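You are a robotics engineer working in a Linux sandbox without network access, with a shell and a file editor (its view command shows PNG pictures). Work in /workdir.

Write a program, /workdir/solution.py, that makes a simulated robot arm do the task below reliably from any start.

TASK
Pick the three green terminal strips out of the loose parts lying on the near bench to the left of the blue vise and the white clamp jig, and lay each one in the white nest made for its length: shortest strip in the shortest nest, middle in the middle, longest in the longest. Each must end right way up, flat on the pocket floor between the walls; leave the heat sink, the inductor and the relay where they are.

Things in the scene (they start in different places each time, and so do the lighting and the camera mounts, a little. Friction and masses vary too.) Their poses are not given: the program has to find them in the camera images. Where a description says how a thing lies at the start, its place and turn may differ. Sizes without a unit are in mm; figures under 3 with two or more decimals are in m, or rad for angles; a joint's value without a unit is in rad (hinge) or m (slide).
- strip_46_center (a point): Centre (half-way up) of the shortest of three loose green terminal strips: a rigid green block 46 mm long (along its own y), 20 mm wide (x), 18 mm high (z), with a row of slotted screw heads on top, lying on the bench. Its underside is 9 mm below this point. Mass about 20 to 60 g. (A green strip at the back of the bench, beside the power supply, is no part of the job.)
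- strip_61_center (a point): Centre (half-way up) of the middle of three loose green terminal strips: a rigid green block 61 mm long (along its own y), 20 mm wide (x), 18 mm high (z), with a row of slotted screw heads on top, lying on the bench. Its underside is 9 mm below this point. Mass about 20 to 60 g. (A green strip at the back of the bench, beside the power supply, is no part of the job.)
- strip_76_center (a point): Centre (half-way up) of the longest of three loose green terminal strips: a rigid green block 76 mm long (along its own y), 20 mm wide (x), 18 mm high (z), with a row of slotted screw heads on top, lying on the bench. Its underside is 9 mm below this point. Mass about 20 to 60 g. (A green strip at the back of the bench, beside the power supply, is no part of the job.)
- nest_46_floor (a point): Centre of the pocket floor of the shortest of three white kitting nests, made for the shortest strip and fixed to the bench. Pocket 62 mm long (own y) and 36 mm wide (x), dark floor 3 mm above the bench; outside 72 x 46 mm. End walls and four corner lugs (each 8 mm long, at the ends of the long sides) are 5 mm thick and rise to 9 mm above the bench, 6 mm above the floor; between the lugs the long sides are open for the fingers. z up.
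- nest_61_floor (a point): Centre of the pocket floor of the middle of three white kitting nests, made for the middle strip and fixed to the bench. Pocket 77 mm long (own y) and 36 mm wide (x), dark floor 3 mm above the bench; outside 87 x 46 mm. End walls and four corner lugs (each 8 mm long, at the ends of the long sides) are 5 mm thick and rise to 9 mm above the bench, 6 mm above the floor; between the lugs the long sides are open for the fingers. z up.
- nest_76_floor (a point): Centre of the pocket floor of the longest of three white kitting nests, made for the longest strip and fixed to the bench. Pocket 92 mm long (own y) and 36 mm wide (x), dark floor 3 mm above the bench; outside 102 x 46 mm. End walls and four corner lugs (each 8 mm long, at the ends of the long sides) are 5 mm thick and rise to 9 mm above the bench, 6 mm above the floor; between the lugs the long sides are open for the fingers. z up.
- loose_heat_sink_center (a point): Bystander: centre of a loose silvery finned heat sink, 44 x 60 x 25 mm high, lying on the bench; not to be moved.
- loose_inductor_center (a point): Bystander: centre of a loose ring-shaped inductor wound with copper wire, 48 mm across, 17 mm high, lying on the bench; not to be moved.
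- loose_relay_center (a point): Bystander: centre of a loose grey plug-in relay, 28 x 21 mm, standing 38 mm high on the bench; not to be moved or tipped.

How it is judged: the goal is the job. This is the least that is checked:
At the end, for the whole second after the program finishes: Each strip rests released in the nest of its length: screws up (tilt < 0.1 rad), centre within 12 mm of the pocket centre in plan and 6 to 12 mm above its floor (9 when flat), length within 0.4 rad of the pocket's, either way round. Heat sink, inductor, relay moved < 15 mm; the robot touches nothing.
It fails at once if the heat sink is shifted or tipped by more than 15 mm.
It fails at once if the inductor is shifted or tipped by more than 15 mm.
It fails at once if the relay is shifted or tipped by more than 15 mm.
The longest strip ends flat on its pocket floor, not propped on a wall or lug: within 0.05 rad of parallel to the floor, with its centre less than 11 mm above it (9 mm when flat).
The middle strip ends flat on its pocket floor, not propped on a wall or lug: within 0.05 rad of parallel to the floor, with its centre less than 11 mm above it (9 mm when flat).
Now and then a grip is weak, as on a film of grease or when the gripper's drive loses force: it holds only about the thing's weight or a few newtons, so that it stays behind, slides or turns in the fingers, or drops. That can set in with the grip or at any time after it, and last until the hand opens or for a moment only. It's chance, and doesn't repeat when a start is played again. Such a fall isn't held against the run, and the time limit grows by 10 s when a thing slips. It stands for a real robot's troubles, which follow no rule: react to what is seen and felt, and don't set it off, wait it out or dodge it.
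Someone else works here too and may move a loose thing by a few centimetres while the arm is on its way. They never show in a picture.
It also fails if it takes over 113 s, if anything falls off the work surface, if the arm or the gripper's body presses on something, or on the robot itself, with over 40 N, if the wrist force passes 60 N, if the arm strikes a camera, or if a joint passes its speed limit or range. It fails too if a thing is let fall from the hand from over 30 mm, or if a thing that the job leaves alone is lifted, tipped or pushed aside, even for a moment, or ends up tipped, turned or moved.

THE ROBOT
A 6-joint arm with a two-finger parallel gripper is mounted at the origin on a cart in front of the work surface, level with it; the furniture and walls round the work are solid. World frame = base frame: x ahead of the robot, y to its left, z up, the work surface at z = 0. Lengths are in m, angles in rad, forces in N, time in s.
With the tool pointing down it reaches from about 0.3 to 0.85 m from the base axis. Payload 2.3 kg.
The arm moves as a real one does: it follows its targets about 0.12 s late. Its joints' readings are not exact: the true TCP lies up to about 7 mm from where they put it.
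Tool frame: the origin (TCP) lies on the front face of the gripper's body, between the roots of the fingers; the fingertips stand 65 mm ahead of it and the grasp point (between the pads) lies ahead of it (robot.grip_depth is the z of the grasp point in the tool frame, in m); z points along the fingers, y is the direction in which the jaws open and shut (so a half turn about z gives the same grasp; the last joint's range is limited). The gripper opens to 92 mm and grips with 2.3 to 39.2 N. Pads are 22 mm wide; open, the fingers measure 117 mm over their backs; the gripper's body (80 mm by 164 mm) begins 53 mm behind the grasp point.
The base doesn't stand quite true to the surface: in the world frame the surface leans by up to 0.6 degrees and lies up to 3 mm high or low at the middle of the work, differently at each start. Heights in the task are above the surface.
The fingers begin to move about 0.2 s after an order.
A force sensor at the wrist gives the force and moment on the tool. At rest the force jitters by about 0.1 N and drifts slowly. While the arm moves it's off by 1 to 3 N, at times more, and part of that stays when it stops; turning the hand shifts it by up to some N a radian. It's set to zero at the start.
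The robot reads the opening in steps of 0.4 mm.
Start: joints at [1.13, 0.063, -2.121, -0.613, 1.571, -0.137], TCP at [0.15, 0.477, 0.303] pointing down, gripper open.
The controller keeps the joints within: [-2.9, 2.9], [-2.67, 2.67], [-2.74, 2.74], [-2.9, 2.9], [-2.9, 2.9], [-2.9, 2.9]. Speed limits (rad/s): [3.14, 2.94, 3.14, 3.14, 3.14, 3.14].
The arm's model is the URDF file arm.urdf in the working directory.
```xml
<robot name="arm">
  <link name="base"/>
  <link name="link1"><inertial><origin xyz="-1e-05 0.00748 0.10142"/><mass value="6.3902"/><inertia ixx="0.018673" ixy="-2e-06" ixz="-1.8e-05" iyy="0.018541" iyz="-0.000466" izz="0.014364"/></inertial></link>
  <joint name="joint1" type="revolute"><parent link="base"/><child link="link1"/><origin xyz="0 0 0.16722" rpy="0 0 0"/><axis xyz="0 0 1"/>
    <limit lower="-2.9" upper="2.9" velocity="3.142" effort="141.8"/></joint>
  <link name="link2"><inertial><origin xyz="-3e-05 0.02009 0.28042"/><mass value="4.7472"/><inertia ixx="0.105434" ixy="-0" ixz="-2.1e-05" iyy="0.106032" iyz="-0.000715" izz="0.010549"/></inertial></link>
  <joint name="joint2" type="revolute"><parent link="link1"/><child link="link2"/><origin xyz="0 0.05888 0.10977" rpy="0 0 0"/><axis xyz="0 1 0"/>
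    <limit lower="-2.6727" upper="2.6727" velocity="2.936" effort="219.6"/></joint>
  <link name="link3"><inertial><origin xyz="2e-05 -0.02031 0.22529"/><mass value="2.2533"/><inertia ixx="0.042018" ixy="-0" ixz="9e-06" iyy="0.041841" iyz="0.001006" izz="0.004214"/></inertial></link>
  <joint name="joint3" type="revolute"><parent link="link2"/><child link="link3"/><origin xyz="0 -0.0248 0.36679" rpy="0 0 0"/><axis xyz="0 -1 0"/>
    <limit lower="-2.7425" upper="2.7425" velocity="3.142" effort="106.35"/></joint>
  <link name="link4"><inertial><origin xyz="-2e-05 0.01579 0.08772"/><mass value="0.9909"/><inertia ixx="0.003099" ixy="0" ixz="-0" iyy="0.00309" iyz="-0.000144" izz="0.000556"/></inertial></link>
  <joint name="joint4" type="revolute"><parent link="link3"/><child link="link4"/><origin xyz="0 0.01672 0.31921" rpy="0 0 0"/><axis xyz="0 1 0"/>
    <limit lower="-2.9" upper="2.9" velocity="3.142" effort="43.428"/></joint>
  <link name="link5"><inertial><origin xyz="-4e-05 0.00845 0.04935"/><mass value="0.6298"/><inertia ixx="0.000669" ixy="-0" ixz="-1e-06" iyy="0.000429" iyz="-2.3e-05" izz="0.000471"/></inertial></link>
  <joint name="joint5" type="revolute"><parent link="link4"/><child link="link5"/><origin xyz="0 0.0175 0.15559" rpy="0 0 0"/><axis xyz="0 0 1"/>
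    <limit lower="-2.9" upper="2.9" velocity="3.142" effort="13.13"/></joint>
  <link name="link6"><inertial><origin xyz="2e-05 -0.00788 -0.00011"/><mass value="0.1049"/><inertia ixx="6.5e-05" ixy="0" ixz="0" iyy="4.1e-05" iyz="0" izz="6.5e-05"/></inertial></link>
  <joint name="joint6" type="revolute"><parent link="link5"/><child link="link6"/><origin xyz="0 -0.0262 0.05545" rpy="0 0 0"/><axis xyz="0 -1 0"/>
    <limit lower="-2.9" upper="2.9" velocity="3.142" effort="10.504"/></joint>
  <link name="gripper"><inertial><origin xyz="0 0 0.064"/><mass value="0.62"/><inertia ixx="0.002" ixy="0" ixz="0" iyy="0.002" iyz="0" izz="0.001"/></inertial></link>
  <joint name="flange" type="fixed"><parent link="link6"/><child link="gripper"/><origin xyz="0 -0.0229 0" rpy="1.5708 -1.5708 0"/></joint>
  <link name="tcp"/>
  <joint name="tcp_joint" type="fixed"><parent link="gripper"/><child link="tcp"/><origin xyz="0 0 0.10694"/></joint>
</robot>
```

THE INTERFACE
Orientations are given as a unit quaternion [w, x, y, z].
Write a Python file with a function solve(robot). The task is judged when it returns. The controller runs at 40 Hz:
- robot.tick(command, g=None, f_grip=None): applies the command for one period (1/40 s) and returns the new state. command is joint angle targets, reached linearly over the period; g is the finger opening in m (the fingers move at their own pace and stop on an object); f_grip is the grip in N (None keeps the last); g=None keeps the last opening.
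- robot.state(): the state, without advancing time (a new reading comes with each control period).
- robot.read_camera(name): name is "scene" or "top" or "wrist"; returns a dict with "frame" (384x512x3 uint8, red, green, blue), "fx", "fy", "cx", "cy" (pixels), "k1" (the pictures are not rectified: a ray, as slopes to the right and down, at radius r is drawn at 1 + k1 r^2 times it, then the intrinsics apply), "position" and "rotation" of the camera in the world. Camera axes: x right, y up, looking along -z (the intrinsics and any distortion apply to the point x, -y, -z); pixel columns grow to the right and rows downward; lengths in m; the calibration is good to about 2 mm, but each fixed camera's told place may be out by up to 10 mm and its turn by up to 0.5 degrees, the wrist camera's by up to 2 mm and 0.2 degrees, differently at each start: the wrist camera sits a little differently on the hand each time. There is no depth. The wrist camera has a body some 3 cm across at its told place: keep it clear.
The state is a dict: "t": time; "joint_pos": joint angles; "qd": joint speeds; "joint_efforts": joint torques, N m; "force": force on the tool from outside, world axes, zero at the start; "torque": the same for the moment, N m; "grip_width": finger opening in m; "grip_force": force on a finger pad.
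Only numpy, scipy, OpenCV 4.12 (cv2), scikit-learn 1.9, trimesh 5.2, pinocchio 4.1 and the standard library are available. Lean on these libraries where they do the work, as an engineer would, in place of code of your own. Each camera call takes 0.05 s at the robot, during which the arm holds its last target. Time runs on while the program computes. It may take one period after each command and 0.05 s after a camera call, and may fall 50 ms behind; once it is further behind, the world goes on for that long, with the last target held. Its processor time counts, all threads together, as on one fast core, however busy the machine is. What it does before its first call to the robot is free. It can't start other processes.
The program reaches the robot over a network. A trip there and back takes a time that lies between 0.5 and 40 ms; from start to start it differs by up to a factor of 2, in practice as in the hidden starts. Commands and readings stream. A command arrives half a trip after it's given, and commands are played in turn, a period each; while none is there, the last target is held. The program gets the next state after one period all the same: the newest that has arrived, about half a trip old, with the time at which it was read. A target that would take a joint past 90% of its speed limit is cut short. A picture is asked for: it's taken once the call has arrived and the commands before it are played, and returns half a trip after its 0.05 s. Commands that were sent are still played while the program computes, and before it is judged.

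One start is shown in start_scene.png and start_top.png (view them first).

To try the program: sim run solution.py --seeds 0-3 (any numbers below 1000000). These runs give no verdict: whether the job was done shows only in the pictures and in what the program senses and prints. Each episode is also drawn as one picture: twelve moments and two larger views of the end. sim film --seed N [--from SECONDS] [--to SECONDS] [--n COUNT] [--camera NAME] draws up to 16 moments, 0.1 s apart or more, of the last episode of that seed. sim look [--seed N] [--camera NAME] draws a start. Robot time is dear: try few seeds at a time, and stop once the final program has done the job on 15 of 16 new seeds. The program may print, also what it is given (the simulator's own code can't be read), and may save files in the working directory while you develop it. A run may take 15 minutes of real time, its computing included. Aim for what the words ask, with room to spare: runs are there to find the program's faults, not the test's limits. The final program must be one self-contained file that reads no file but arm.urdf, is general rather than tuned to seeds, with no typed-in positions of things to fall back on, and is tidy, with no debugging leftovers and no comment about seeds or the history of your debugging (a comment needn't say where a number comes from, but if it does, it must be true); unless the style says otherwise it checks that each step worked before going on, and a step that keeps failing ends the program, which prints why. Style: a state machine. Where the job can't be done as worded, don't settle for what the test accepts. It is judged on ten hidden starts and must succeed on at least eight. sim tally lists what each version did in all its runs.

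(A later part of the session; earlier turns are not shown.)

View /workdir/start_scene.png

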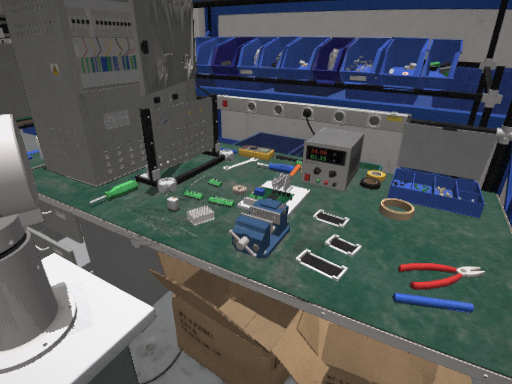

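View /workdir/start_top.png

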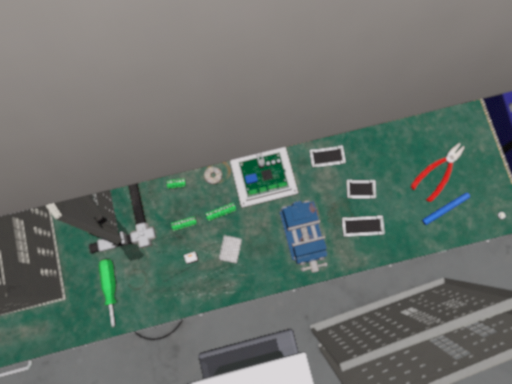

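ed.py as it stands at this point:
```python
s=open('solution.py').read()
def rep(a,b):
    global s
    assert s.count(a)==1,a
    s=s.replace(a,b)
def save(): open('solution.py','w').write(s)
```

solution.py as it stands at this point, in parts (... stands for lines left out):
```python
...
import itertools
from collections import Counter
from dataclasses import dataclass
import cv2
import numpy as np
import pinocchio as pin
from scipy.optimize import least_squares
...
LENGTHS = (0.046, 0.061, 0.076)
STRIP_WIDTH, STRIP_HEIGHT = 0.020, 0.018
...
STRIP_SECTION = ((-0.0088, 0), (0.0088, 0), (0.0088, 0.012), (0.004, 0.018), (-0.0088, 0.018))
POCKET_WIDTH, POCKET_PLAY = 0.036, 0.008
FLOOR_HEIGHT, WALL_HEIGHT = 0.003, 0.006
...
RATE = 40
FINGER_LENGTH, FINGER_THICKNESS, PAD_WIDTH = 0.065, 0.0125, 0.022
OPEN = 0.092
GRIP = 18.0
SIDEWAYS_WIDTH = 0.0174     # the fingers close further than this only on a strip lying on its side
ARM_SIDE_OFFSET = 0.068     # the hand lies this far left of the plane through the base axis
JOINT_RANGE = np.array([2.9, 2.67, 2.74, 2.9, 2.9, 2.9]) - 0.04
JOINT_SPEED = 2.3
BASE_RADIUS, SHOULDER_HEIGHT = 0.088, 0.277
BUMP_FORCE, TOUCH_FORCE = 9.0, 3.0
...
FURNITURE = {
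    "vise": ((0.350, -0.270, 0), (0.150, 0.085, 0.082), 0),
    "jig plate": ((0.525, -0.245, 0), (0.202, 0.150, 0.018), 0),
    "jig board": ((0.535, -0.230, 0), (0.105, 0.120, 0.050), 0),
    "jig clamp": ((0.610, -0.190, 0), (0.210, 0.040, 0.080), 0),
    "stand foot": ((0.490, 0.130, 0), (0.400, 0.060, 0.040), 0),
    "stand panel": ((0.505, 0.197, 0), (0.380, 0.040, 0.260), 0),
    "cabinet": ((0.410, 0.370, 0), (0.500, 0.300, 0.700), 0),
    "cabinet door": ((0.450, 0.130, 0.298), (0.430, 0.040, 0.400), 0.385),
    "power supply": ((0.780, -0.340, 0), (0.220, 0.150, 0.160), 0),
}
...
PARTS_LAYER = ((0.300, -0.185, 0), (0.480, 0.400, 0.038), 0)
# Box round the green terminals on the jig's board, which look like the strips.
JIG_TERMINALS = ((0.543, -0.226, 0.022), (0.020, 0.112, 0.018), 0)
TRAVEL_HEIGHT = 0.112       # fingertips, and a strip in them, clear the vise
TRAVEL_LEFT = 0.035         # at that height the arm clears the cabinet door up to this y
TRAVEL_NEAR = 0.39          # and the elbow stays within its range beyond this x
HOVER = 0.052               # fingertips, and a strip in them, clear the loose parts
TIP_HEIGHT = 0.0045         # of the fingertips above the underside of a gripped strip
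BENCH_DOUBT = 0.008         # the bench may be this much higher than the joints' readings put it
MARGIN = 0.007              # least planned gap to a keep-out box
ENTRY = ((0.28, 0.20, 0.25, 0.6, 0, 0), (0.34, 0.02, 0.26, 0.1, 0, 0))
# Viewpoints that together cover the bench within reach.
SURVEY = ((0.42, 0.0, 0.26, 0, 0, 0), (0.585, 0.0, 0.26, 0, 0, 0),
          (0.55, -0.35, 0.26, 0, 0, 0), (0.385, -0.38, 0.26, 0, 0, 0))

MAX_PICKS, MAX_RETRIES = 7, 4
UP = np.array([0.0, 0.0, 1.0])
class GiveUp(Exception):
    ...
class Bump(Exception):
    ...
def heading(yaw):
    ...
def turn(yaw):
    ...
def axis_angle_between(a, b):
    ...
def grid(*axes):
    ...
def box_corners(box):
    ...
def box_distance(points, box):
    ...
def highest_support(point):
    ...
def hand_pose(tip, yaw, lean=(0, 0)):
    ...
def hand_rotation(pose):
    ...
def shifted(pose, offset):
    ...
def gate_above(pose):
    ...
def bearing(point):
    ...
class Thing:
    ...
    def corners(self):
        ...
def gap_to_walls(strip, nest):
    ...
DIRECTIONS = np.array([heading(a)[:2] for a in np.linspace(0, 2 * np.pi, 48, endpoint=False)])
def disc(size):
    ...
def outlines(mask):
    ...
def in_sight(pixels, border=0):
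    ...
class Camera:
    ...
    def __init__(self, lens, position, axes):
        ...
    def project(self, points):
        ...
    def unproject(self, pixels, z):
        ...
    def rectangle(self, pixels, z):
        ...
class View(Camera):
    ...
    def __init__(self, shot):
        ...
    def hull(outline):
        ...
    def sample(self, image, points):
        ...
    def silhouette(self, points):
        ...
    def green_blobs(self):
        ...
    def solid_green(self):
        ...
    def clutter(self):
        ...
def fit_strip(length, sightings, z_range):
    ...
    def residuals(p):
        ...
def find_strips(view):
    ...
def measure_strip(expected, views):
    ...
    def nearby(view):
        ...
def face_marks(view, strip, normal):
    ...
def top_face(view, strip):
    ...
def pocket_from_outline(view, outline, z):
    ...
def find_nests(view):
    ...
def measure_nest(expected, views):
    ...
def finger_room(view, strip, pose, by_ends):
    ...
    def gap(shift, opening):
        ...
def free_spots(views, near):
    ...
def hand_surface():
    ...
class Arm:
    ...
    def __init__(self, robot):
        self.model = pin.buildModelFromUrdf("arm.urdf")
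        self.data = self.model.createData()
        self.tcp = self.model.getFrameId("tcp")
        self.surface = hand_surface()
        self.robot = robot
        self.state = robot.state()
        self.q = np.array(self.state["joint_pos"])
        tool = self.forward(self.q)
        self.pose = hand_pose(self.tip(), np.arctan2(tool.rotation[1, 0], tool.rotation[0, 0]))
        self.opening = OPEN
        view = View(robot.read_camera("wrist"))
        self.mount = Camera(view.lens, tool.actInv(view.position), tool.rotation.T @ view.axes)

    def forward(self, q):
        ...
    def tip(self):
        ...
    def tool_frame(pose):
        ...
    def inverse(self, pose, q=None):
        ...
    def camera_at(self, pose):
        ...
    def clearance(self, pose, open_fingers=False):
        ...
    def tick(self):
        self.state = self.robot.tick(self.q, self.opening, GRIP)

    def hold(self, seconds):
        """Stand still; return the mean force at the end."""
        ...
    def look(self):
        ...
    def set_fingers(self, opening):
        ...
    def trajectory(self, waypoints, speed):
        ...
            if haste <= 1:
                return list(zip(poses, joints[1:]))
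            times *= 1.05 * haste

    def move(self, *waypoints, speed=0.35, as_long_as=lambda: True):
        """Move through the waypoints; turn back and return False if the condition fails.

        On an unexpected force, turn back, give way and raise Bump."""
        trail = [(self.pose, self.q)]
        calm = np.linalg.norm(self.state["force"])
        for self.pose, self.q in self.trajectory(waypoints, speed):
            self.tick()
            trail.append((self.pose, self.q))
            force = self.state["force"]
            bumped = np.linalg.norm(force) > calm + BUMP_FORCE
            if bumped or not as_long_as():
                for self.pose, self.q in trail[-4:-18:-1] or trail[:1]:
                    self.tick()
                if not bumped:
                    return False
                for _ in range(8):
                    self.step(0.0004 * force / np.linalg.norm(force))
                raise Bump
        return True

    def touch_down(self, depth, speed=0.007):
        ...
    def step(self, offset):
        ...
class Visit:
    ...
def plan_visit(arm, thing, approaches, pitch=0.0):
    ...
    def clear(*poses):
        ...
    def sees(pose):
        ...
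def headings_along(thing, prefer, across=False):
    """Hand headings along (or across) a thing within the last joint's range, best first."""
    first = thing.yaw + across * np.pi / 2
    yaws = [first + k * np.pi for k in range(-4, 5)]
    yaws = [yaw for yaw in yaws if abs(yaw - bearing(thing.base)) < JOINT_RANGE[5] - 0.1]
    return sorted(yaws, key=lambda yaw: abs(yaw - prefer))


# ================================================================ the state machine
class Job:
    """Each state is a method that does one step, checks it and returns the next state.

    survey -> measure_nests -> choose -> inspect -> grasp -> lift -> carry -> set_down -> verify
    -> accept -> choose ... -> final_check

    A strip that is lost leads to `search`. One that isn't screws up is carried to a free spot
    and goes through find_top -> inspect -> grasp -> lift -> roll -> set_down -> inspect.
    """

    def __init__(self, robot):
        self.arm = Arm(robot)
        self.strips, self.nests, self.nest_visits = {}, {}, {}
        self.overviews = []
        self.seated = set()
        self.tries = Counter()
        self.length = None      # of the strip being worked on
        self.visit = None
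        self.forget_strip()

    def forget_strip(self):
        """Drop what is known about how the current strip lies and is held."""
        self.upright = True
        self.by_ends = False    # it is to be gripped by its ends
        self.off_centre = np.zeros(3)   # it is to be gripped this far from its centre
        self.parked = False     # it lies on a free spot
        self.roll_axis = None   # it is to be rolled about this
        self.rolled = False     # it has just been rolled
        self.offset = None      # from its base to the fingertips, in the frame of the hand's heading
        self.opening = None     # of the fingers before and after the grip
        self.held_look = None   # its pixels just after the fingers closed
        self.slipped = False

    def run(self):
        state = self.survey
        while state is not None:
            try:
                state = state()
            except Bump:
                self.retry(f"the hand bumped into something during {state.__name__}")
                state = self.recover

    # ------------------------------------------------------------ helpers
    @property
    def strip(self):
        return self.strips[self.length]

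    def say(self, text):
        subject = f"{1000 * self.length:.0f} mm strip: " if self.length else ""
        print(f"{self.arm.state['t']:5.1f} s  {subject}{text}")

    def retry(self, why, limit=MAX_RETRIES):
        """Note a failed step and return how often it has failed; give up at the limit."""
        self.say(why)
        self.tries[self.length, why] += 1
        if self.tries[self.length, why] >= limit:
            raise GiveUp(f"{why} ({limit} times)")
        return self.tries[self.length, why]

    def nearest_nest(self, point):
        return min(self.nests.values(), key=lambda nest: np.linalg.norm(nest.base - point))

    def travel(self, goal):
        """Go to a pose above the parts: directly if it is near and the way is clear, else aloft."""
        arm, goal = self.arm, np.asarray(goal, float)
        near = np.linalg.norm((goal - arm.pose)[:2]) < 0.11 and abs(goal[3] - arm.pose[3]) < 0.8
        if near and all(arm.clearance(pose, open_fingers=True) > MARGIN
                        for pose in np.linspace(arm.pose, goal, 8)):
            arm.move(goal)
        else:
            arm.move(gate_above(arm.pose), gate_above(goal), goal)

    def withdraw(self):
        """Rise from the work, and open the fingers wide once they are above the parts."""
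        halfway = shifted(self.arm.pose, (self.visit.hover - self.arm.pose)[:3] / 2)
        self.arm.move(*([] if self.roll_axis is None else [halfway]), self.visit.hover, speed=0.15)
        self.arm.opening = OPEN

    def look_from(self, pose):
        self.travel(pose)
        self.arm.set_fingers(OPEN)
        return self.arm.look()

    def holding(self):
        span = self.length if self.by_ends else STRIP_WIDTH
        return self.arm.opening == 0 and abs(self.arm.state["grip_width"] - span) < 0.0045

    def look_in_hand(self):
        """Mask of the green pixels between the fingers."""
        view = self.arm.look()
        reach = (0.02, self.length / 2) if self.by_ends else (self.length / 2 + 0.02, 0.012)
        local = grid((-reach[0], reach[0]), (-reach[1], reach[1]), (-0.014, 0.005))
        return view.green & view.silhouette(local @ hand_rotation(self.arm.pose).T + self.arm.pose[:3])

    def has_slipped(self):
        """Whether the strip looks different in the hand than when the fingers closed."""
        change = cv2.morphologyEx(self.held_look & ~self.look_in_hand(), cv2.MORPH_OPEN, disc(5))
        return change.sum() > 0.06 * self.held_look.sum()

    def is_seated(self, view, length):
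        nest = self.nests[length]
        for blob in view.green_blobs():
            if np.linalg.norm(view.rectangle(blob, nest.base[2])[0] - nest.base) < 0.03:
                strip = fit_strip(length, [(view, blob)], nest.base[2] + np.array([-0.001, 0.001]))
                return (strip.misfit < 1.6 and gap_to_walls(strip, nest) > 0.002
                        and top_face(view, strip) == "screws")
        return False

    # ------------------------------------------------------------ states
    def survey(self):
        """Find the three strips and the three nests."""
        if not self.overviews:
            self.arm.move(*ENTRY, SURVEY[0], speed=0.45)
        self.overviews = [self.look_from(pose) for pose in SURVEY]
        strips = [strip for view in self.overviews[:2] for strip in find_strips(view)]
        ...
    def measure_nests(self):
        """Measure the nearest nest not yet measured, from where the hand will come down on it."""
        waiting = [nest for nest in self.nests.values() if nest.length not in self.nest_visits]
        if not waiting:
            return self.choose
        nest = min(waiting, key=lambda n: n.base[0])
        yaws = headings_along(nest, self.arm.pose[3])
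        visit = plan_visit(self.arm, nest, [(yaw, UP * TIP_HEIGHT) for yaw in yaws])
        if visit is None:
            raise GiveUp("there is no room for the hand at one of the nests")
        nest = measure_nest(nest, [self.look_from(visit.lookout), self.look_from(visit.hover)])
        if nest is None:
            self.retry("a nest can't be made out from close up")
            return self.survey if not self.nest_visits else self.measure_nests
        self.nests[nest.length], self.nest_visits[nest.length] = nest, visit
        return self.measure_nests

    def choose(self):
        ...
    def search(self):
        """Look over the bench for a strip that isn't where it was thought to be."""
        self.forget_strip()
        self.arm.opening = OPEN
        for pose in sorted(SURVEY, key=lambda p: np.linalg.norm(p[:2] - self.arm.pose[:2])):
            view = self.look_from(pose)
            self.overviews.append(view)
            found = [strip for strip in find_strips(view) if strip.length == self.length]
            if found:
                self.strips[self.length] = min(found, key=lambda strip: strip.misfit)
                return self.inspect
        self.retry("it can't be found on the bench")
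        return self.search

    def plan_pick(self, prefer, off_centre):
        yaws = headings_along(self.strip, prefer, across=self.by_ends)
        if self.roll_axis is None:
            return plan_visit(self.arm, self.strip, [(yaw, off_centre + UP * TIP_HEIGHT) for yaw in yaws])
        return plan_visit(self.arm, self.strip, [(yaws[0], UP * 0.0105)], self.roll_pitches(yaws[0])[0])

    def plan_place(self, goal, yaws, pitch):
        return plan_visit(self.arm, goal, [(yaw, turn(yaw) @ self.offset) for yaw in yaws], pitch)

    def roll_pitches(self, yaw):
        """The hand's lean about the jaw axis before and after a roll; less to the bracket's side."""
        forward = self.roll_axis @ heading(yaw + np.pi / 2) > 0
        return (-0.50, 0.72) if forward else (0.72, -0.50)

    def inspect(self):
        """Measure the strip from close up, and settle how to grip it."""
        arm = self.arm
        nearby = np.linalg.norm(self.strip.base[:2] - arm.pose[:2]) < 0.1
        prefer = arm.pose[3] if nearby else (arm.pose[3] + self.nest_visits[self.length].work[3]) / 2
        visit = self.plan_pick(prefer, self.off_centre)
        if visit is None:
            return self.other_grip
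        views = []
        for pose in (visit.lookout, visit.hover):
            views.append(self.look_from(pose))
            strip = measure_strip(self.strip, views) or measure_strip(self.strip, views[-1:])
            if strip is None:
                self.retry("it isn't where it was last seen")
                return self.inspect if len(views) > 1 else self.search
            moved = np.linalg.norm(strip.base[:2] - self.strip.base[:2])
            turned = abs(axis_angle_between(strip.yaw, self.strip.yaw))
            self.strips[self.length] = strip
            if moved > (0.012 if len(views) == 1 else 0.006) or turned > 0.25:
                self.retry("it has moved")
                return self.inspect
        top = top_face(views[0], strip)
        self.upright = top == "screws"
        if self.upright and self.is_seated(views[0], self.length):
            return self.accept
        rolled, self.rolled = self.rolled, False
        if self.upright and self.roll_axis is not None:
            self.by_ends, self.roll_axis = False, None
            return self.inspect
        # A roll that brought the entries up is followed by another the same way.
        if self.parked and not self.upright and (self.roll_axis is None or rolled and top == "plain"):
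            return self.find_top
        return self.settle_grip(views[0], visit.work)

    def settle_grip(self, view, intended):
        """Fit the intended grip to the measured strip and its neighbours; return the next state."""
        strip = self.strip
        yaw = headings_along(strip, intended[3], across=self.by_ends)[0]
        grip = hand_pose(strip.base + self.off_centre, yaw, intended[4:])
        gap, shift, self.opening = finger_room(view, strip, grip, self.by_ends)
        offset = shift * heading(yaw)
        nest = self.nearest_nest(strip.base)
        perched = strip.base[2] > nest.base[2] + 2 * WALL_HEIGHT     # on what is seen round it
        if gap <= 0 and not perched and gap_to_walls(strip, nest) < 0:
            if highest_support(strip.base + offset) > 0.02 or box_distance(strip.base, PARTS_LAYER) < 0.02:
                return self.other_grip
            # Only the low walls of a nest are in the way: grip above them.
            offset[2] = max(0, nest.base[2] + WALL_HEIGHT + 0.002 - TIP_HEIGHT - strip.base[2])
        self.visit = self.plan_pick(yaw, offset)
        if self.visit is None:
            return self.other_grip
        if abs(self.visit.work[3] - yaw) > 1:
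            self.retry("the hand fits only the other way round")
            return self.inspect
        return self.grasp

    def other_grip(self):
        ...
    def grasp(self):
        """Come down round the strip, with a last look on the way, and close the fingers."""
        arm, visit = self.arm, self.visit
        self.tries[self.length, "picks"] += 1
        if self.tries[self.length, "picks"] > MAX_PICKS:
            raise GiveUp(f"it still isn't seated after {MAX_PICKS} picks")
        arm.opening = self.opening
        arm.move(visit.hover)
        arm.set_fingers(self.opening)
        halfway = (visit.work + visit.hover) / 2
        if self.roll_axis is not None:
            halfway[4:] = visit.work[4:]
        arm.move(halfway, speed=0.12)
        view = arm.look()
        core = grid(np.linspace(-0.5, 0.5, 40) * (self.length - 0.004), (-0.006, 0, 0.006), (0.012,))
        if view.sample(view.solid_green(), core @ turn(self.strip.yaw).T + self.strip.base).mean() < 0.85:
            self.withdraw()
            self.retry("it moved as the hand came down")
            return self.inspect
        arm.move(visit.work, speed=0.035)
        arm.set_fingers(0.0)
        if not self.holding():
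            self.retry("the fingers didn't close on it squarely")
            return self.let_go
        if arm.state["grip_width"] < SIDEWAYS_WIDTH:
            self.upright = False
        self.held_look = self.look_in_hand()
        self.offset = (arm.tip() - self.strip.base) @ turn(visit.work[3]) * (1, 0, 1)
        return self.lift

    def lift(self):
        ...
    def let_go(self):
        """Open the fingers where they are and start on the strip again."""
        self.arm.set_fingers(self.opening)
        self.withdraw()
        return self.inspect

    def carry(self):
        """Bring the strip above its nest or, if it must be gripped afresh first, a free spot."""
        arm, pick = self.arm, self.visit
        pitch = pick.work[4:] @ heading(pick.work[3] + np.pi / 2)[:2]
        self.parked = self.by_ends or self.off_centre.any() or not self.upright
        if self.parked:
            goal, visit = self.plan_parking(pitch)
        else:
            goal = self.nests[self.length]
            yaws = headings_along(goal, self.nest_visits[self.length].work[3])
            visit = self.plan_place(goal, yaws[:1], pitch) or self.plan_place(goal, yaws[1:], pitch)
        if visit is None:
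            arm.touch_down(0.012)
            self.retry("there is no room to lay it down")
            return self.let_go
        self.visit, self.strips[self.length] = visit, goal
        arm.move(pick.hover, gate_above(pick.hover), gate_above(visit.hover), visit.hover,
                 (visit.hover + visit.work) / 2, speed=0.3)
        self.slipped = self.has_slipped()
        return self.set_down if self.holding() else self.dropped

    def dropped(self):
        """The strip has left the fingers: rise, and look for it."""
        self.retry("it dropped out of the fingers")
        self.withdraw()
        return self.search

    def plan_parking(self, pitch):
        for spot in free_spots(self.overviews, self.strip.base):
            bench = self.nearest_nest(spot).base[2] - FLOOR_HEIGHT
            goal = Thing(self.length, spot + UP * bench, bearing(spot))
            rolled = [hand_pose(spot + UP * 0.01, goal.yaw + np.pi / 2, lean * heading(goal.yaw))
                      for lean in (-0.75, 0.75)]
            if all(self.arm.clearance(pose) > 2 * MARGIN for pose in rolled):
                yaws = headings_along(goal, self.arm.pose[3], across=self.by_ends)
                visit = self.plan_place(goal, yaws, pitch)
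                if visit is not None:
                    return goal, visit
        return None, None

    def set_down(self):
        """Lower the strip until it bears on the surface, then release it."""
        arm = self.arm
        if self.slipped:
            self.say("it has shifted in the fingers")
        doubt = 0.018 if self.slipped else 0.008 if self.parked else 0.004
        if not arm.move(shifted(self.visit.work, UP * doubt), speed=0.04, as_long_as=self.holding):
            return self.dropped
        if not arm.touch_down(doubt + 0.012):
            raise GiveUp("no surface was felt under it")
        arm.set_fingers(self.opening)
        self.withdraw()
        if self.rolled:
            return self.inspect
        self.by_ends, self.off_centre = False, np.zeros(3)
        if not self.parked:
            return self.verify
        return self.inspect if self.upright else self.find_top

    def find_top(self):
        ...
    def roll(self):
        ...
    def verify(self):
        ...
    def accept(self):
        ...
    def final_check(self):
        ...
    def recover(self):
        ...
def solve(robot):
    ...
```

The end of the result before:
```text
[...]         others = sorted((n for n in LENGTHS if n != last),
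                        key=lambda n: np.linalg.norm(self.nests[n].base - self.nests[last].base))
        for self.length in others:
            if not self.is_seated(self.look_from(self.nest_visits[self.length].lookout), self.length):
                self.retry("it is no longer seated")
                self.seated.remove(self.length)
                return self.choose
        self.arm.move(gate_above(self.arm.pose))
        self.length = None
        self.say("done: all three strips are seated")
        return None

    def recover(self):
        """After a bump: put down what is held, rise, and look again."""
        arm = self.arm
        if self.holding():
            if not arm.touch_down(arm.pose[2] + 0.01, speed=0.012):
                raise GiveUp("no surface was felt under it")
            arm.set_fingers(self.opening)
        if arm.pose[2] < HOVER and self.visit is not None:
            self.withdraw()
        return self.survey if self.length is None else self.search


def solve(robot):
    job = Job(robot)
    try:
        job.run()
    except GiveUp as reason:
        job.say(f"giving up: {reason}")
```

```bash
cd /workdir; cat > t5.py <<'E'
from solution import *
import pickle
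from scipy.signal import savgol_filter as sg
np.set_printoptions(precision=1,suppress=True,linewidth=200)
m=pin.buildModelFromUrdf('arm.urdf');d=m.createData()
def zs(V,s):
    holes=cv2.erode(V.solid_green()&~V.green&V.silhouette(s.corners()),disc(11));n,_,st,c=cv2.connectedComponentsWithStats(holes)
    c=c[1:][st[1:,4]>.6*np.median(st[1:,4])];P=np.sort(V.unproject((c-.5)/2,.018)@heading(s.yaw))[1:-1]
    if len(P)<3: return np.nan
    k=np.round((P-P[0])/.00762);p=np.polyfit(k,P,1)[0];return 1e3*(V.position[2]-(V.position[2]-.018)*.00762/p-.018)
for f in ['d/r_51925.pkl','d/r_79488.pkl','d/r_64342.pkl','d/r_52789.pkl','d/r_74819.pkl','d/r_89693.pkl']:
    S,L=pickle.load(open(f,'rb'));q=np.array([s['joint_pos'] for _,_,s in L]);v=np.array([s['qd'] for _,_,s in L]);tau=np.array([s['joint_efforts'] for _,_,s in L]);T=np.array([s['t'] for _,_,s in L])
    a=np.gradient(v,axis=0)*40;r=np.array([pin.rnea(m,d,q[i],v[i],a[i]).copy() for i in range(len(L))])
    y=[]
    for k in q: pin.framesForwardKinematics(m,d,k);y.append(d.oMf[m.getFrameId('tcp')].act(UP*.065))
    y=np.array(y);near=(y[:,1]>.05)&(y[:,0]>.35)
    X=np.array([np.roll(x[:,0],k) for x in(r,a,v,np.tanh(v/.01)) for k in range(-2,3)]).T;e=sg(tau[:,0]-X@np.linalg.lstsq(X,tau[:,0],rcond=None)[0],5,1)
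    print(f,'j1 resid near %.1f else %.1f'%(abs(e[near]).max(initial=0),abs(e[~near]).max()))
    Vs=[View(c) for _,_,c in S];tags=[t for t,_,_ in S];N={}
    mi=[i for i,t in enumerate(tags) if t=='measure_nests']
    for i in mi[::2]:
        n=min((p for p,_ in find_nests(Vs[i]).values()),key=lambda p:np.linalg.norm(p.base-Vs[i].position));N[n.length]=measure_nest(n,Vs[i:i+2])
    for i,t in enumerate(tags):
        if t=='lift':
            s=min(find_strips(Vs[i-4]),key=lambda p:np.linalg.norm(p.base-Vs[i].position+0)*0+np.linalg.norm(p.base-y[np.searchsorted(T,S[i][1])]));s=measure_strip(s,Vs[i-4:i-2]);n=N[s.length]
            print('  strip z %.1f pitch: lookout %.1f halfway %.1f held %.1f tip %.1f | nest z %.1f pitch %.1f'%(s.base[2]*1e3,zs(Vs[i-4],s),zs(Vs[i-2],s),zs(Vs[i-1],s),1e3*y[np.searchsorted(T,S[i-1][1]),2],n.base[2]*1e3,zs(Vs[i+2],n)))
E
python t5.py; sim film --seed 20 --from 42 --to 51 --n 8 --camera top
```

```text
d/r_51925.pkl j1 resid near 2.2 else 2.7
  strip z 4.4 pitch: lookout 4.7 halfway 4.3 held 4.2 tip 8.8 | nest z 4.5 pitch 3.9
  strip z 3.4 pitch: lookout 4.0 halfway 4.4 held 4.3 tip 7.8 | nest z 5.3 pitch 4.3
  strip z 2.3 pitch: lookout 3.5 halfway 3.2 held 3.1 tip 6.8 | nest z 5.0 pitch 5.3
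d/r_79488.pkl j1 resid near 2.8 else 2.8
  strip z 6.7 pitch: lookout 6.9 halfway 5.8 held 6.1 tip 11.1 | nest z 8.5 pitch 10.4
  strip z 5.0 pitch: lookout 6.4 halfway 5.3 held 5.0 tip 9.4 | nest z 9.3 pitch 10.8
  strip z 3.2 pitch: lookout 3.9 halfway 4.4 held 4.6 tip 7.6 | nest z 11.5 pitch 12.0
d/r_64342.pkl j1 resid near 2.8 else 2.7
  strip z 5.1 pitch: lookout 5.6 halfway 6.2 held 6.1 tip 9.4 | nest z 9.3 pitch 10.1
  strip z 3.4 pitch: lookout 4.3 halfway 4.2 held 4.3 tip 7.8 | nest z 10.3 pitch 11.2
  strip z 0.1 pitch: lookout 2.5 halfway 2.6 held 2.4 tip 4.5 | nest z 7.5 pitch 8.1
d/r_52789.pkl j1 resid near 2.2 else 2.8
  strip z 6.3 pitch: lookout 6.6 halfway 7.0 held 6.7 tip 10.7 | nest z 10.8 pitch 9.6
  strip z 4.2 pitch: lookout 6.5 halfway 5.6 held 5.8 tip 8.7 | nest z 12.3 pitch 11.3
  strip z 6.3 pitch: lookout 6.6 halfway 7.1 held 6.7 tip 11.9 | nest z 10.0 pitch 9.2
d/r_74819.pkl j1 resid near 0.0 else 2.8
  strip z 4.3 pitch: lookout 5.1 halfway 5.1 held 5.1 tip 8.7 | nest z 2.8 pitch 3.3
  strip z -0.4 pitch: lookout 0.7 halfway 0.1 held -0.2 tip 5.3 | nest z 6.3 pitch 6.5
  strip z 1.8 pitch: lookout 2.5 halfway 1.4 held 1.5 tip 6.2 | nest z 2.8 pitch 4.8
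d/r_89693.pkl j1 resid near 2.4 else 2.9
  strip z 2.4 pitch: lookout 3.1 halfway 2.1 held 1.9 tip 6.9 | nest z 8.5 pitch 7.7
  strip z 5.6 pitch: lookout 5.8 halfway 6.8 held 6.8 tip 10.0 | nest z 7.8 pitch 6.3
  strip z 4.9 pitch: lookout 7.1 halfway 6.1 held 6.1 tip 9.2 | nest z 7.3 pitch 5.2
picture: /workdir/pics/part_1_20.png
```

View /workdir/pics/part_1_20.png

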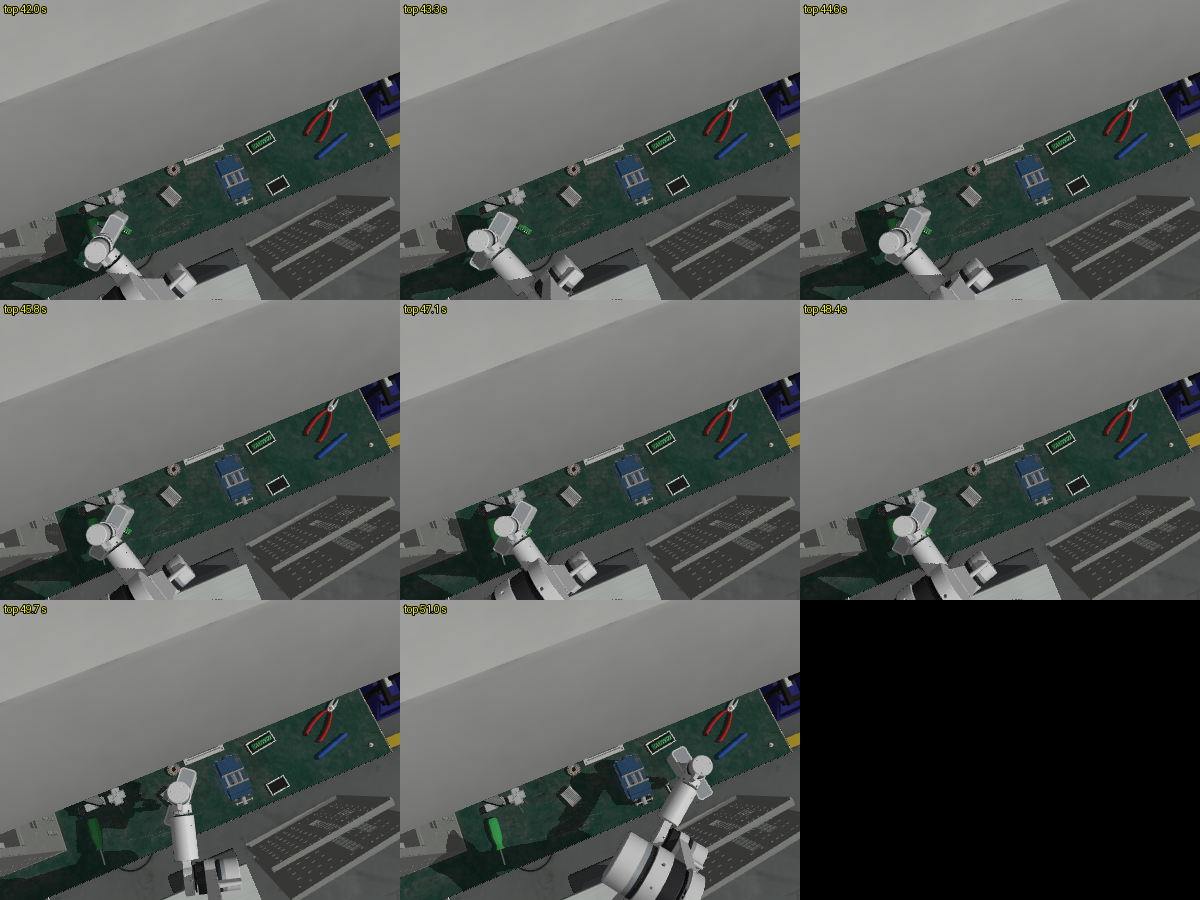

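```bash
cd /workdir; python - <<'E'
import ed
from ed import rep,save
def between(a,b): return ed.s[ed.s.index(a):ed.s.index(b)]
rep("TIP_HEIGHT = 0.0045","TIP_HEIGHT = 0.0055")
rep("BENCH_DOUBT = 0.008 ","ROLL_TIP_HEIGHT = 0.0105    # the same for a strip that is to be rolled over\nBENCH_DOUBT = 0.008 ")
rep('''        return plan_visit(self.arm, self.strip, [(yaws[0], UP * 0.0105)], self.roll_pitches(yaws[0])[0])
''','''        pitch, _ = self.roll_pitches(yaws[0])
        return plan_visit(self.arm, self.strip, [(yaws[0], UP * ROLL_TIP_HEIGHT)], pitch)
''')
rep("doubt = 0.018 if self.slipped else 0.008 if self.parked else 0.004","doubt = 0.018 if self.slipped else 0.007 if self.parked else 0.005     # in its height")
rep("if gap <= 0 and not perched","if gap < 0.0015 and not perched")
rep('''        self.parked = self.by_ends or self.off_centre.any() or not self.upright
        if self.parked:''','''        park = self.by_ends or self.off_centre.any() or not self.upright
        if park:''')
rep("self.visit, self.strips[self.length] = visit, goal","self.visit, self.strips[self.length], self.parked = visit, goal, park")
rep('''            return self.survey if not self.nest_visits else self.measure_nests
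        self.nests[nest.length], self.nest_visits[nest.length] = nest, visit
''','''        else:
            self.nests[nest.length], self.nest_visits[nest.length] = nest, visit
''')
rep('''        halfway = shifted(self.arm.pose, (self.visit.hover - self.arm.pose)[:3] / 2)
        self.arm.move(*([] if self.roll_axis is None else [halfway]), self.visit.hover, speed=0.15)
''','''        way = [self.visit.hover]
        if self.roll_axis is not None:      # clear the strip before straightening up
            way.insert(0, shifted(self.arm.pose, (self.visit.hover - self.arm.pose)[:3] / 2))
        self.arm.move(*way, speed=0.15)
''')
h=between("    def plan_pick","    def inspect");rep(h,"")
p=between("    def plan_parking","    def set_down");rep(p,"")
p=p.replace('pitch):\n','pitch):\n        """A free spot and a visit to it. The strip is to lie along the arm, for the wrist to roll it."""\n',1)
m="    # ------------------------------------------------------------ states\n"
rep(m,h+p+m)
rep(between("        self.upright = True\n","    def run(self)"),'''        self.upright = True
        self.by_ends = False            # it is to be gripped by its ends
        self.off_centre = np.zeros(3)   # it is to be gripped this far from its centre
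        self.parked = False             # it lies on a free spot
        self.roll_axis = None           # it is to be rolled about this
        self.rolled = False             # it has just been rolled
        self.offset = None              # from its base to the fingertips, in the heading's frame
        self.opening = None             # of the fingers before and after the grip
        self.held_look = None           # its pixels just after the fingers closed
        self.slipped = False            # it has shifted in the fingers

''')
save()
E
sim run solution.py --seeds 1000-1007
```

```text
seed 1000: ran (57.95 s)
  peaks (forces smoothed over 0.04 s; joint_speed as a share of its limit): {'wrist_N': 4.91, 'joint_speed': 0.64}; upsets: ['strip_46 was moved 30 mm at 1.1 s']
  printed:
     26.1 s  76 mm strip: seated
     40.5 s  61 mm strip: seated
     54.4 s  46 mm strip: seated
     56.6 s  done: all three strips are seated
seed 1001: ran (58.82 s)
  peaks (forces smoothed over 0.04 s; joint_speed as a share of its limit): {'wrist_N': 5.5, 'joint_speed': 0.66}; upsets: ['strip_46 was moved 31 mm at 13.8 s']
  printed:
     26.2 s  76 mm strip: seated
     28.3 s  46 mm strip: it has moved
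     40.6 s  46 mm strip: seated
     54.2 s  61 mm strip: seated
     57.5 s  done: all three strips are seated
seed 1002: ran (71.58 s, 0.22 s of it while the program computed)
  peaks (forces smoothed over 0.04 s; joint_speed as a share of its limit): {'wrist_N': 5.08, 'joint_speed': 0.72}
  printed:
     12.8 s  61 mm strip: there is no room to grip it
     38.4 s  61 mm strip: seated
     51.8 s  76 mm strip: seated
     66.9 s  46 mm strip: seated
     70.3 s  done: all three strips are seated
seed 1003: ran (60.43 s)
  peaks (forces smoothed over 0.04 s; joint_speed as a share of its limit): {'wrist_N': 4.66, 'joint_speed': 0.65}; upsets: ['strip_46 was moved 34 mm at 1.7 s']
  printed:
     26.9 s  76 mm strip: seated
     41.3 s  46 mm strip: seated
     56.1 s  61 mm strip: seated
     59.1 s  done: all three strips are seated
seed 1004: ran (59.63 s)
  peaks (forces smoothed over 0.04 s; joint_speed as a share of its limit): {'wrist_N': 5.22, 'joint_speed': 0.7}; upsets: ['strip_46 was moved 32 mm at 13.8 s']
  printed:
     26.4 s  61 mm strip: seated
     40.2 s  76 mm strip: seated
     42.5 s  46 mm strip: it has moved
     54.9 s  46 mm strip: seated
     58.3 s  done: all three strips are seated
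seed 1005: stopped at 34.61 s: the force at the wrist passed 60 N (34.61 s)
  peaks (forces smoothed over 0.04 s; joint_speed as a share of its limit): {'wrist_N': 63.42, 'joint_speed': 0.66}
  printed:
     26.2 s  61 mm strip: seated
     33.4 s  76 mm strip: the hand bumped into something during carry
seed 1006: ran (60.28 s)
  peaks (forces smoothed over 0.04 s; joint_speed as a share of its limit): {'wrist_N': 5.06, 'joint_speed': 0.64}; upsets: ['strip_46 was moved 27 mm at 13.5 s']
  printed:
     14.5 s  46 mm strip: it has moved
     27.2 s  46 mm strip: seated
     37.1 s  61 mm strip: it has shifted in the fingers
     42.1 s  61 mm strip: seated
     56.3 s  76 mm strip: seated
     59.0 s  done: all three strips are seated
seed 1007: ran (59.23 s, 0.12 s of it while the program computed)
  peaks (forces smoothed over 0.04 s; joint_speed as a share of its limit): {'wrist_N': 5.13, 'joint_speed': 0.64}; upsets: ['strip_46 was moved 19 mm at 3.0 s']
  printed:
     26.3 s  76 mm strip: seated
     40.2 s  61 mm strip: seated
     55.0 s  46 mm strip: seated
     57.9 s  done: all three strips are seated
seed 1000 drawn, picture: /workdir/pics/film_28_1000.png
seed 1001 drawn, picture: /workdir/pics/film_28_1001.png
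seed 1002 drawn, picture: /workdir/pics/film_28_1002.png
seed 1003 drawn, picture: /workdir/pics/film_28_1003.png
seed 1004 drawn, picture: /workdir/pics/film_28_1004.png
seed 1005 drawn, picture: /workdir/pics/film_28_1005.png
seed 1006 drawn, picture: /workdir/pics/film_28_1006.png
seed 1007 drawn, picture: /workdir/pics/film_28_1007.png
8 run
```

```bash
cd /workdir; a=$(sim film --seed 1005 --from 32.4 --to 34.6 --n 12 --camera wrist | awk '{print $2}'); b=$(sim film --seed 1005 --from 33.5 --to 34.6 --n 6 --camera scene| awk '{print $2}'); cp $a m.png; cp $b m2.png
```

View /workdir/m.png

View /workdir/m2.png

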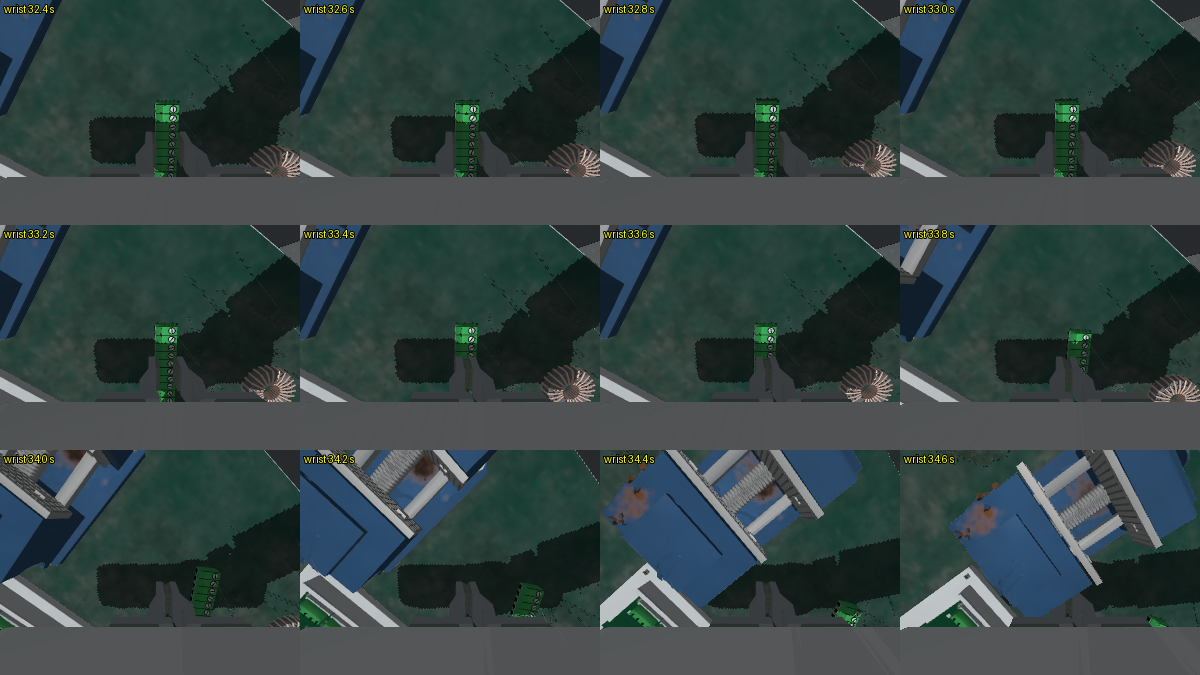

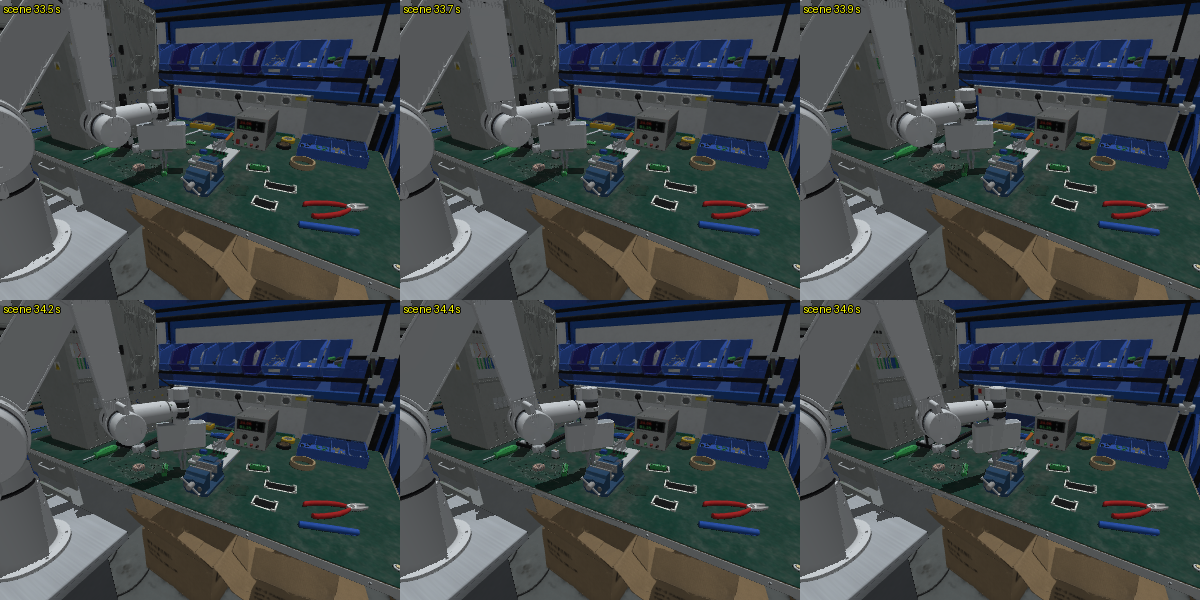

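```bash
cd /workdir; python - <<'E'
import ed
from ed import rep,save
def between(a,b): return ed.s[ed.s.index(a):ed.s.index(b)]
rep("On an unexpected force, turn back, give way and raise Bump.","On a force that the move isn't already relieving, turn back, give way and raise Bump.")
rep('''            bumped = np.linalg.norm(force) > calm + BUMP_FORCE
''','''            motion = (self.pose - trail[-6:][0][0])[:3]
            relieving = force @ motion > 0.5 * np.linalg.norm(force) * np.linalg.norm(motion)
            bumped = np.linalg.norm(force) > calm + BUMP_FORCE and not relieving
''')
rep(between("    def withdraw","    def look_from"),'''    def withdraw(self):
        """Rise from where the hand is, and open the fingers wide once they are above the parts."""
        arm = self.arm
        nearby = [pose for pose in self.hovers if np.linalg.norm((pose - arm.pose)[:2]) < 0.045]
        way = nearby[-1:] or [shifted(arm.pose, -hand_rotation(arm.pose)[:, 2] * HOVER)]
        if self.roll_axis is not None:      # clear the strip before straightening up
            way.insert(0, shifted(arm.pose, (way[0] - arm.pose)[:3] / 2))
        arm.move(*way, speed=0.15)
        arm.opening = OPEN

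''')
rep('''        self.visit = None
        self.forget''','''        self.visit = None
        self.hovers = []        # above the places where it is picked up and laid down
        self.forget''')
rep('''        arm.opening = self.opening
        arm.move(visit.hover)
''','''        self.hovers = [visit.hover]
        arm.opening = self.opening
        arm.move(visit.hover)
''')
rep('''        arm.move(pick.hover, gate''','''        self.hovers.append(visit.hover)
        arm.move(pick.hover, gate''')
rep('''            arm.set_fingers(self.opening)
        if arm.pose[2] < HOVER and self.visit is not None:
            self.withdraw()
''','''            arm.set_fingers(self.opening)
            self.withdraw()
        elif arm.pose[2] < HOVER:
            self.withdraw()
''')
rep('''        self.state = self.robot.tick(self.q, self.opening, GRIP)
''','''        self.state = self.robot.tick(self.q, self.opening, GRIP)
        if self.state["grip_width"] > STRIP_WIDTH / 2:
            self.last_apart = self.pose
''')
rep('''        self.opening = OPEN
        view =''','''        self.opening = OPEN
        self.last_apart = self.pose     # where the fingers were before they shut on nothing
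        view =''')
rep('''        self.retry("it dropped out of the fingers")
''','''        self.retry("it dropped out of the fingers")
        self.strips[self.length] = Thing(self.length, self.arm.last_apart[:3], self.arm.last_apart[3])
''')
rep("np.linalg.norm(p[:2] - self.arm.pose[:2])","np.linalg.norm(p[:2] - self.strip.base[:2])")
save()
E
cat > bump_tail.py <<'E'

_tick=Arm.tick;C={'carry':0,'n':0}
_c=Job.carry
def carry(self): C['carry']+=1;C['n']=0;return _c(self)
Job.carry=carry
def _inj(self):
    k=C['carry'];tag=self.robot.tag
    if tag=='carry': C['n']+=1
    if tag=='carry' and k==1 and C['n']<6: self.state=self.robot.tick(self.q,0.022,GRIP);return
    _tick(self)
    if tag=='carry' and k==2 and C['n']==8: self.state=dict(self.state,force=np.array([0,0,-15.]))
    if tag=='set_down' and k==3 and C['n']<900: C['n']=900;self.state=dict(self.state,force=np.array([0,0,15.]))
Arm.tick=_inj
_choose=Job.choose
Job.choose=lambda self: None if self.seated else _choose(self)
E
cat solution.py dbg_tail.py bump_tail.py > inj.py; sim run inj.py --seeds 1005 | grep -v '^           '
```

View /workdir/pics/film_28_1002.png

```text
seed 1005: ran (55.67 s)
  peaks (forces smoothed over 0.04 s; joint_speed as a share of its limit): {'wrist_N': 7.68, 'joint_speed': 0.69}
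  printed:
      [0.0] survey w=0.0917 f=0.0
      [6.1] measure_nests w=0.0917 f=0.0
      [8.5] measure_nests w=0.0917 f=0.0
      [10.5] measure_nests w=0.0917 f=0.0
      [12.7] measure_nests w=0.0917 f=0.0
      [12.7] inspect w=0.0917 f=0.0
      [15.4] grasp w=0.0917 f=0.0
      [18.9] lift w=0.0189 f=18.0
      [19.6] carry w=0.0189 f=18.0
     21.9 s  61 mm strip: it dropped out of the fingers
      [22.5] search w=0.0004 f=0.0
      [24.3] inspect w=0.0917 f=0.0
      [26.3] grasp w=0.0917 f=0.0
      [29.8] lift w=0.0189 f=18.0
      [30.6] carry w=0.0189 f=18.0
     31.2 s  61 mm strip: the hand bumped into something during carry
      [31.2] recover w=0.0189 f=18.0
      [33.2] search w=0.0360 f=0.0
      [37.9] inspect w=0.0917 f=0.0
      [39.9] grasp w=0.0917 f=0.0
      [43.4] lift w=0.0189 f=18.0
      [44.2] carry w=0.0189 f=18.0
      [46.4] set_down w=0.0189 f=18.0
     46.8 s  61 mm strip: the hand bumped into something during set_down
      [46.8] recover w=0.0189 f=18.0
      [50.8] search w=0.0360 f=0.0
      [52.1] inspect w=0.0917 f=0.0
     54.3 s  61 mm strip: seated
    d/r_94377.pkl
seed 1005 drawn, picture: /workdir/pics/film_29_1005.png
1 run
```

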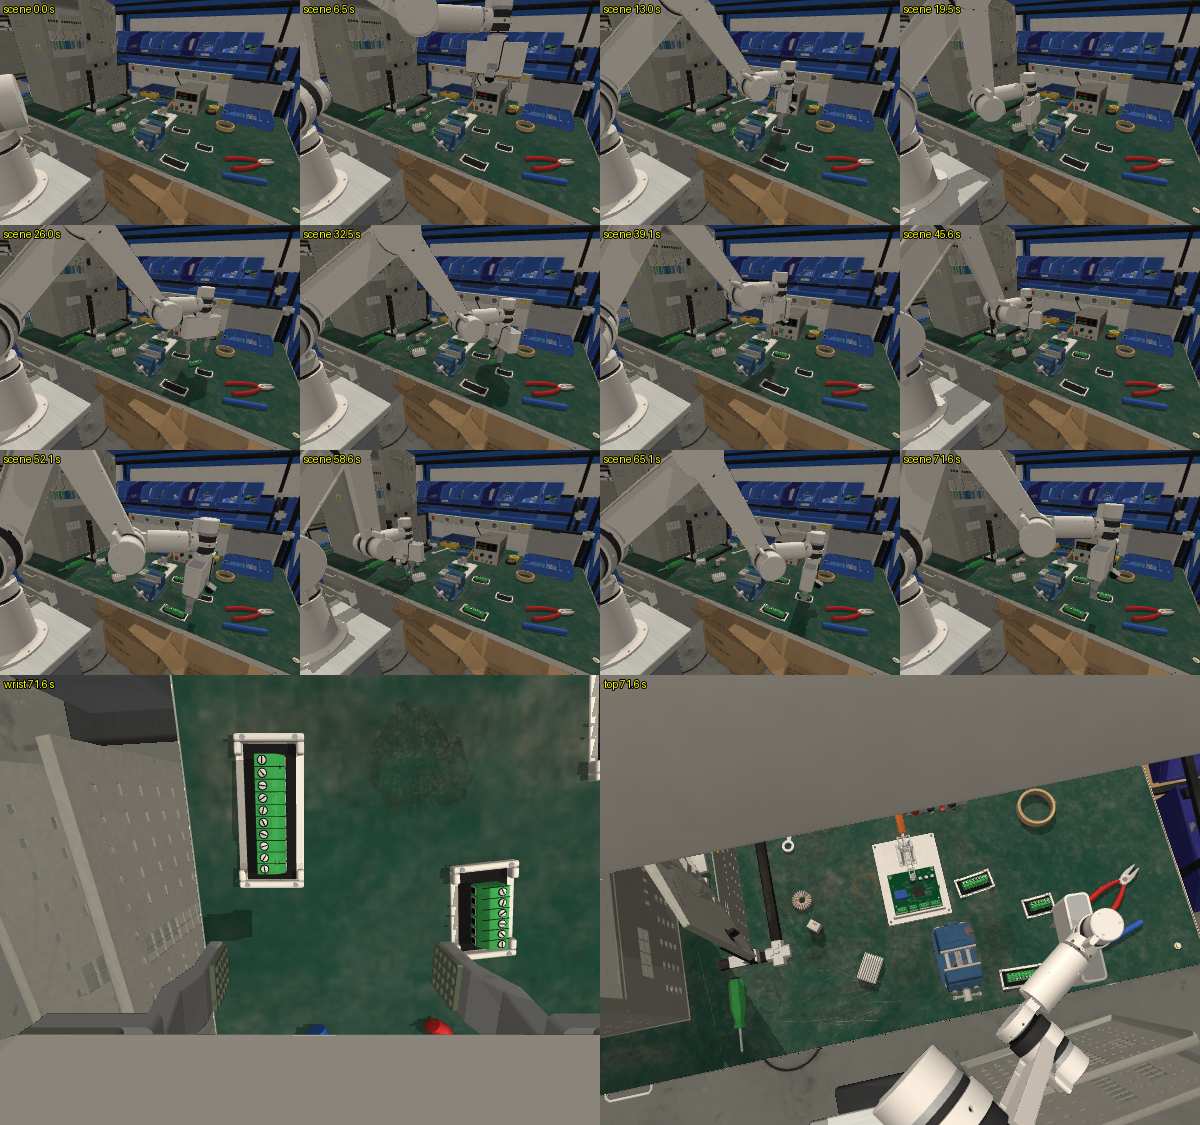

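```bash
cd /workdir; python - <<'E'
from ed import *
rep('''            arm.set_fingers(self.opening)
            self.withdraw()
        elif''','''            self.strips[self.length] = Thing(self.length, arm.pose[:3], arm.pose[3])
            arm.set_fingers(self.opening)
            self.withdraw()
        elif''')
save()
E
sim run solution.py --seeds 2000-2007 | tee f1.txt | grep -v drawn
```

```text
seed 2000: stopped at 18.20 s: the force at the wrist passed 60 N (18.2 s)
  peaks (forces smoothed over 0.04 s; joint_speed as a share of its limit): {'wrist_N': 61.7, 'joint_speed': 0.65}; upsets: ['strip_46 was moved 18 mm at 1.6 s']
seed 2001: ran (56.75 s)
  peaks (forces smoothed over 0.04 s; joint_speed as a share of its limit): {'wrist_N': 4.66, 'joint_speed': 0.69}
  printed:
     26.1 s  61 mm strip: seated
     39.3 s  76 mm strip: seated
     52.7 s  46 mm strip: seated
     55.4 s  done: all three strips are seated
seed 2002: ran (56.96 s)
  peaks (forces smoothed over 0.04 s; joint_speed as a share of its limit): {'wrist_N': 5.04, 'joint_speed': 0.65}
  printed:
     25.5 s  46 mm strip: seated
     39.4 s  76 mm strip: seated
     53.3 s  61 mm strip: seated
     55.6 s  done: all three strips are seated
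seed 2003: ran (58.54 s)
  peaks (forces smoothed over 0.04 s; joint_speed as a share of its limit): {'wrist_N': 4.95, 'joint_speed': 0.69}
  printed:
     26.3 s  61 mm strip: seated
     40.1 s  76 mm strip: seated
     54.1 s  46 mm strip: seated
     57.2 s  done: all three strips are seated
seed 2004: ran (67.88 s, 0.86 s of it while the program computed)
  peaks (forces smoothed over 0.04 s; joint_speed as a share of its limit): {'wrist_N': 10.67, 'joint_speed': 0.68}; upsets: ['strip_46 was moved 35 mm at 1.4 s']
  printed:
     26.1 s  61 mm strip: seated
     40.1 s  46 mm strip: seated
     47.8 s  76 mm strip: the grip is weak, or it slipped as it was lifted
     63.4 s  76 mm strip: seated
     66.6 s  done: all three strips are seated
seed 2005: ran (57.55 s)
  peaks (forces smoothed over 0.04 s; joint_speed as a share of its limit): {'wrist_N': 5.45, 'joint_speed': 0.69}; upsets: ['strip_46 was moved 27 mm at 13.4 s']
  printed:
     25.5 s  76 mm strip: seated
     38.9 s  61 mm strip: seated
     41.0 s  46 mm strip: it has moved
     53.6 s  46 mm strip: seated
     56.2 s  done: all three strips are seated
seed 2006: ran (59.93 s, 0.31 s of it while the program computed)
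  peaks (forces smoothed over 0.04 s; joint_speed as a share of its limit): {'wrist_N': 4.28, 'joint_speed': 0.66}; upsets: ['strip_46 was moved 24 mm at 11.7 s']
  printed:
     14.6 s  46 mm strip: it has moved
     26.6 s  46 mm strip: seated
     40.5 s  76 mm strip: seated
     55.4 s  61 mm strip: seated
     58.6 s  done: all three strips are seated
seed 2007: ran (58.77 s)
  peaks (forces smoothed over 0.04 s; joint_speed as a share of its limit): {'wrist_N': 4.63, 'joint_speed': 0.64}; upsets: ['strip_46 was moved 34 mm at 3.1 s']
  printed:
     26.6 s  46 mm strip: seated
     40.4 s  76 mm strip: seated
     54.6 s  61 mm strip: seated
     57.5 s  done: all three strips are seated
8 run
```

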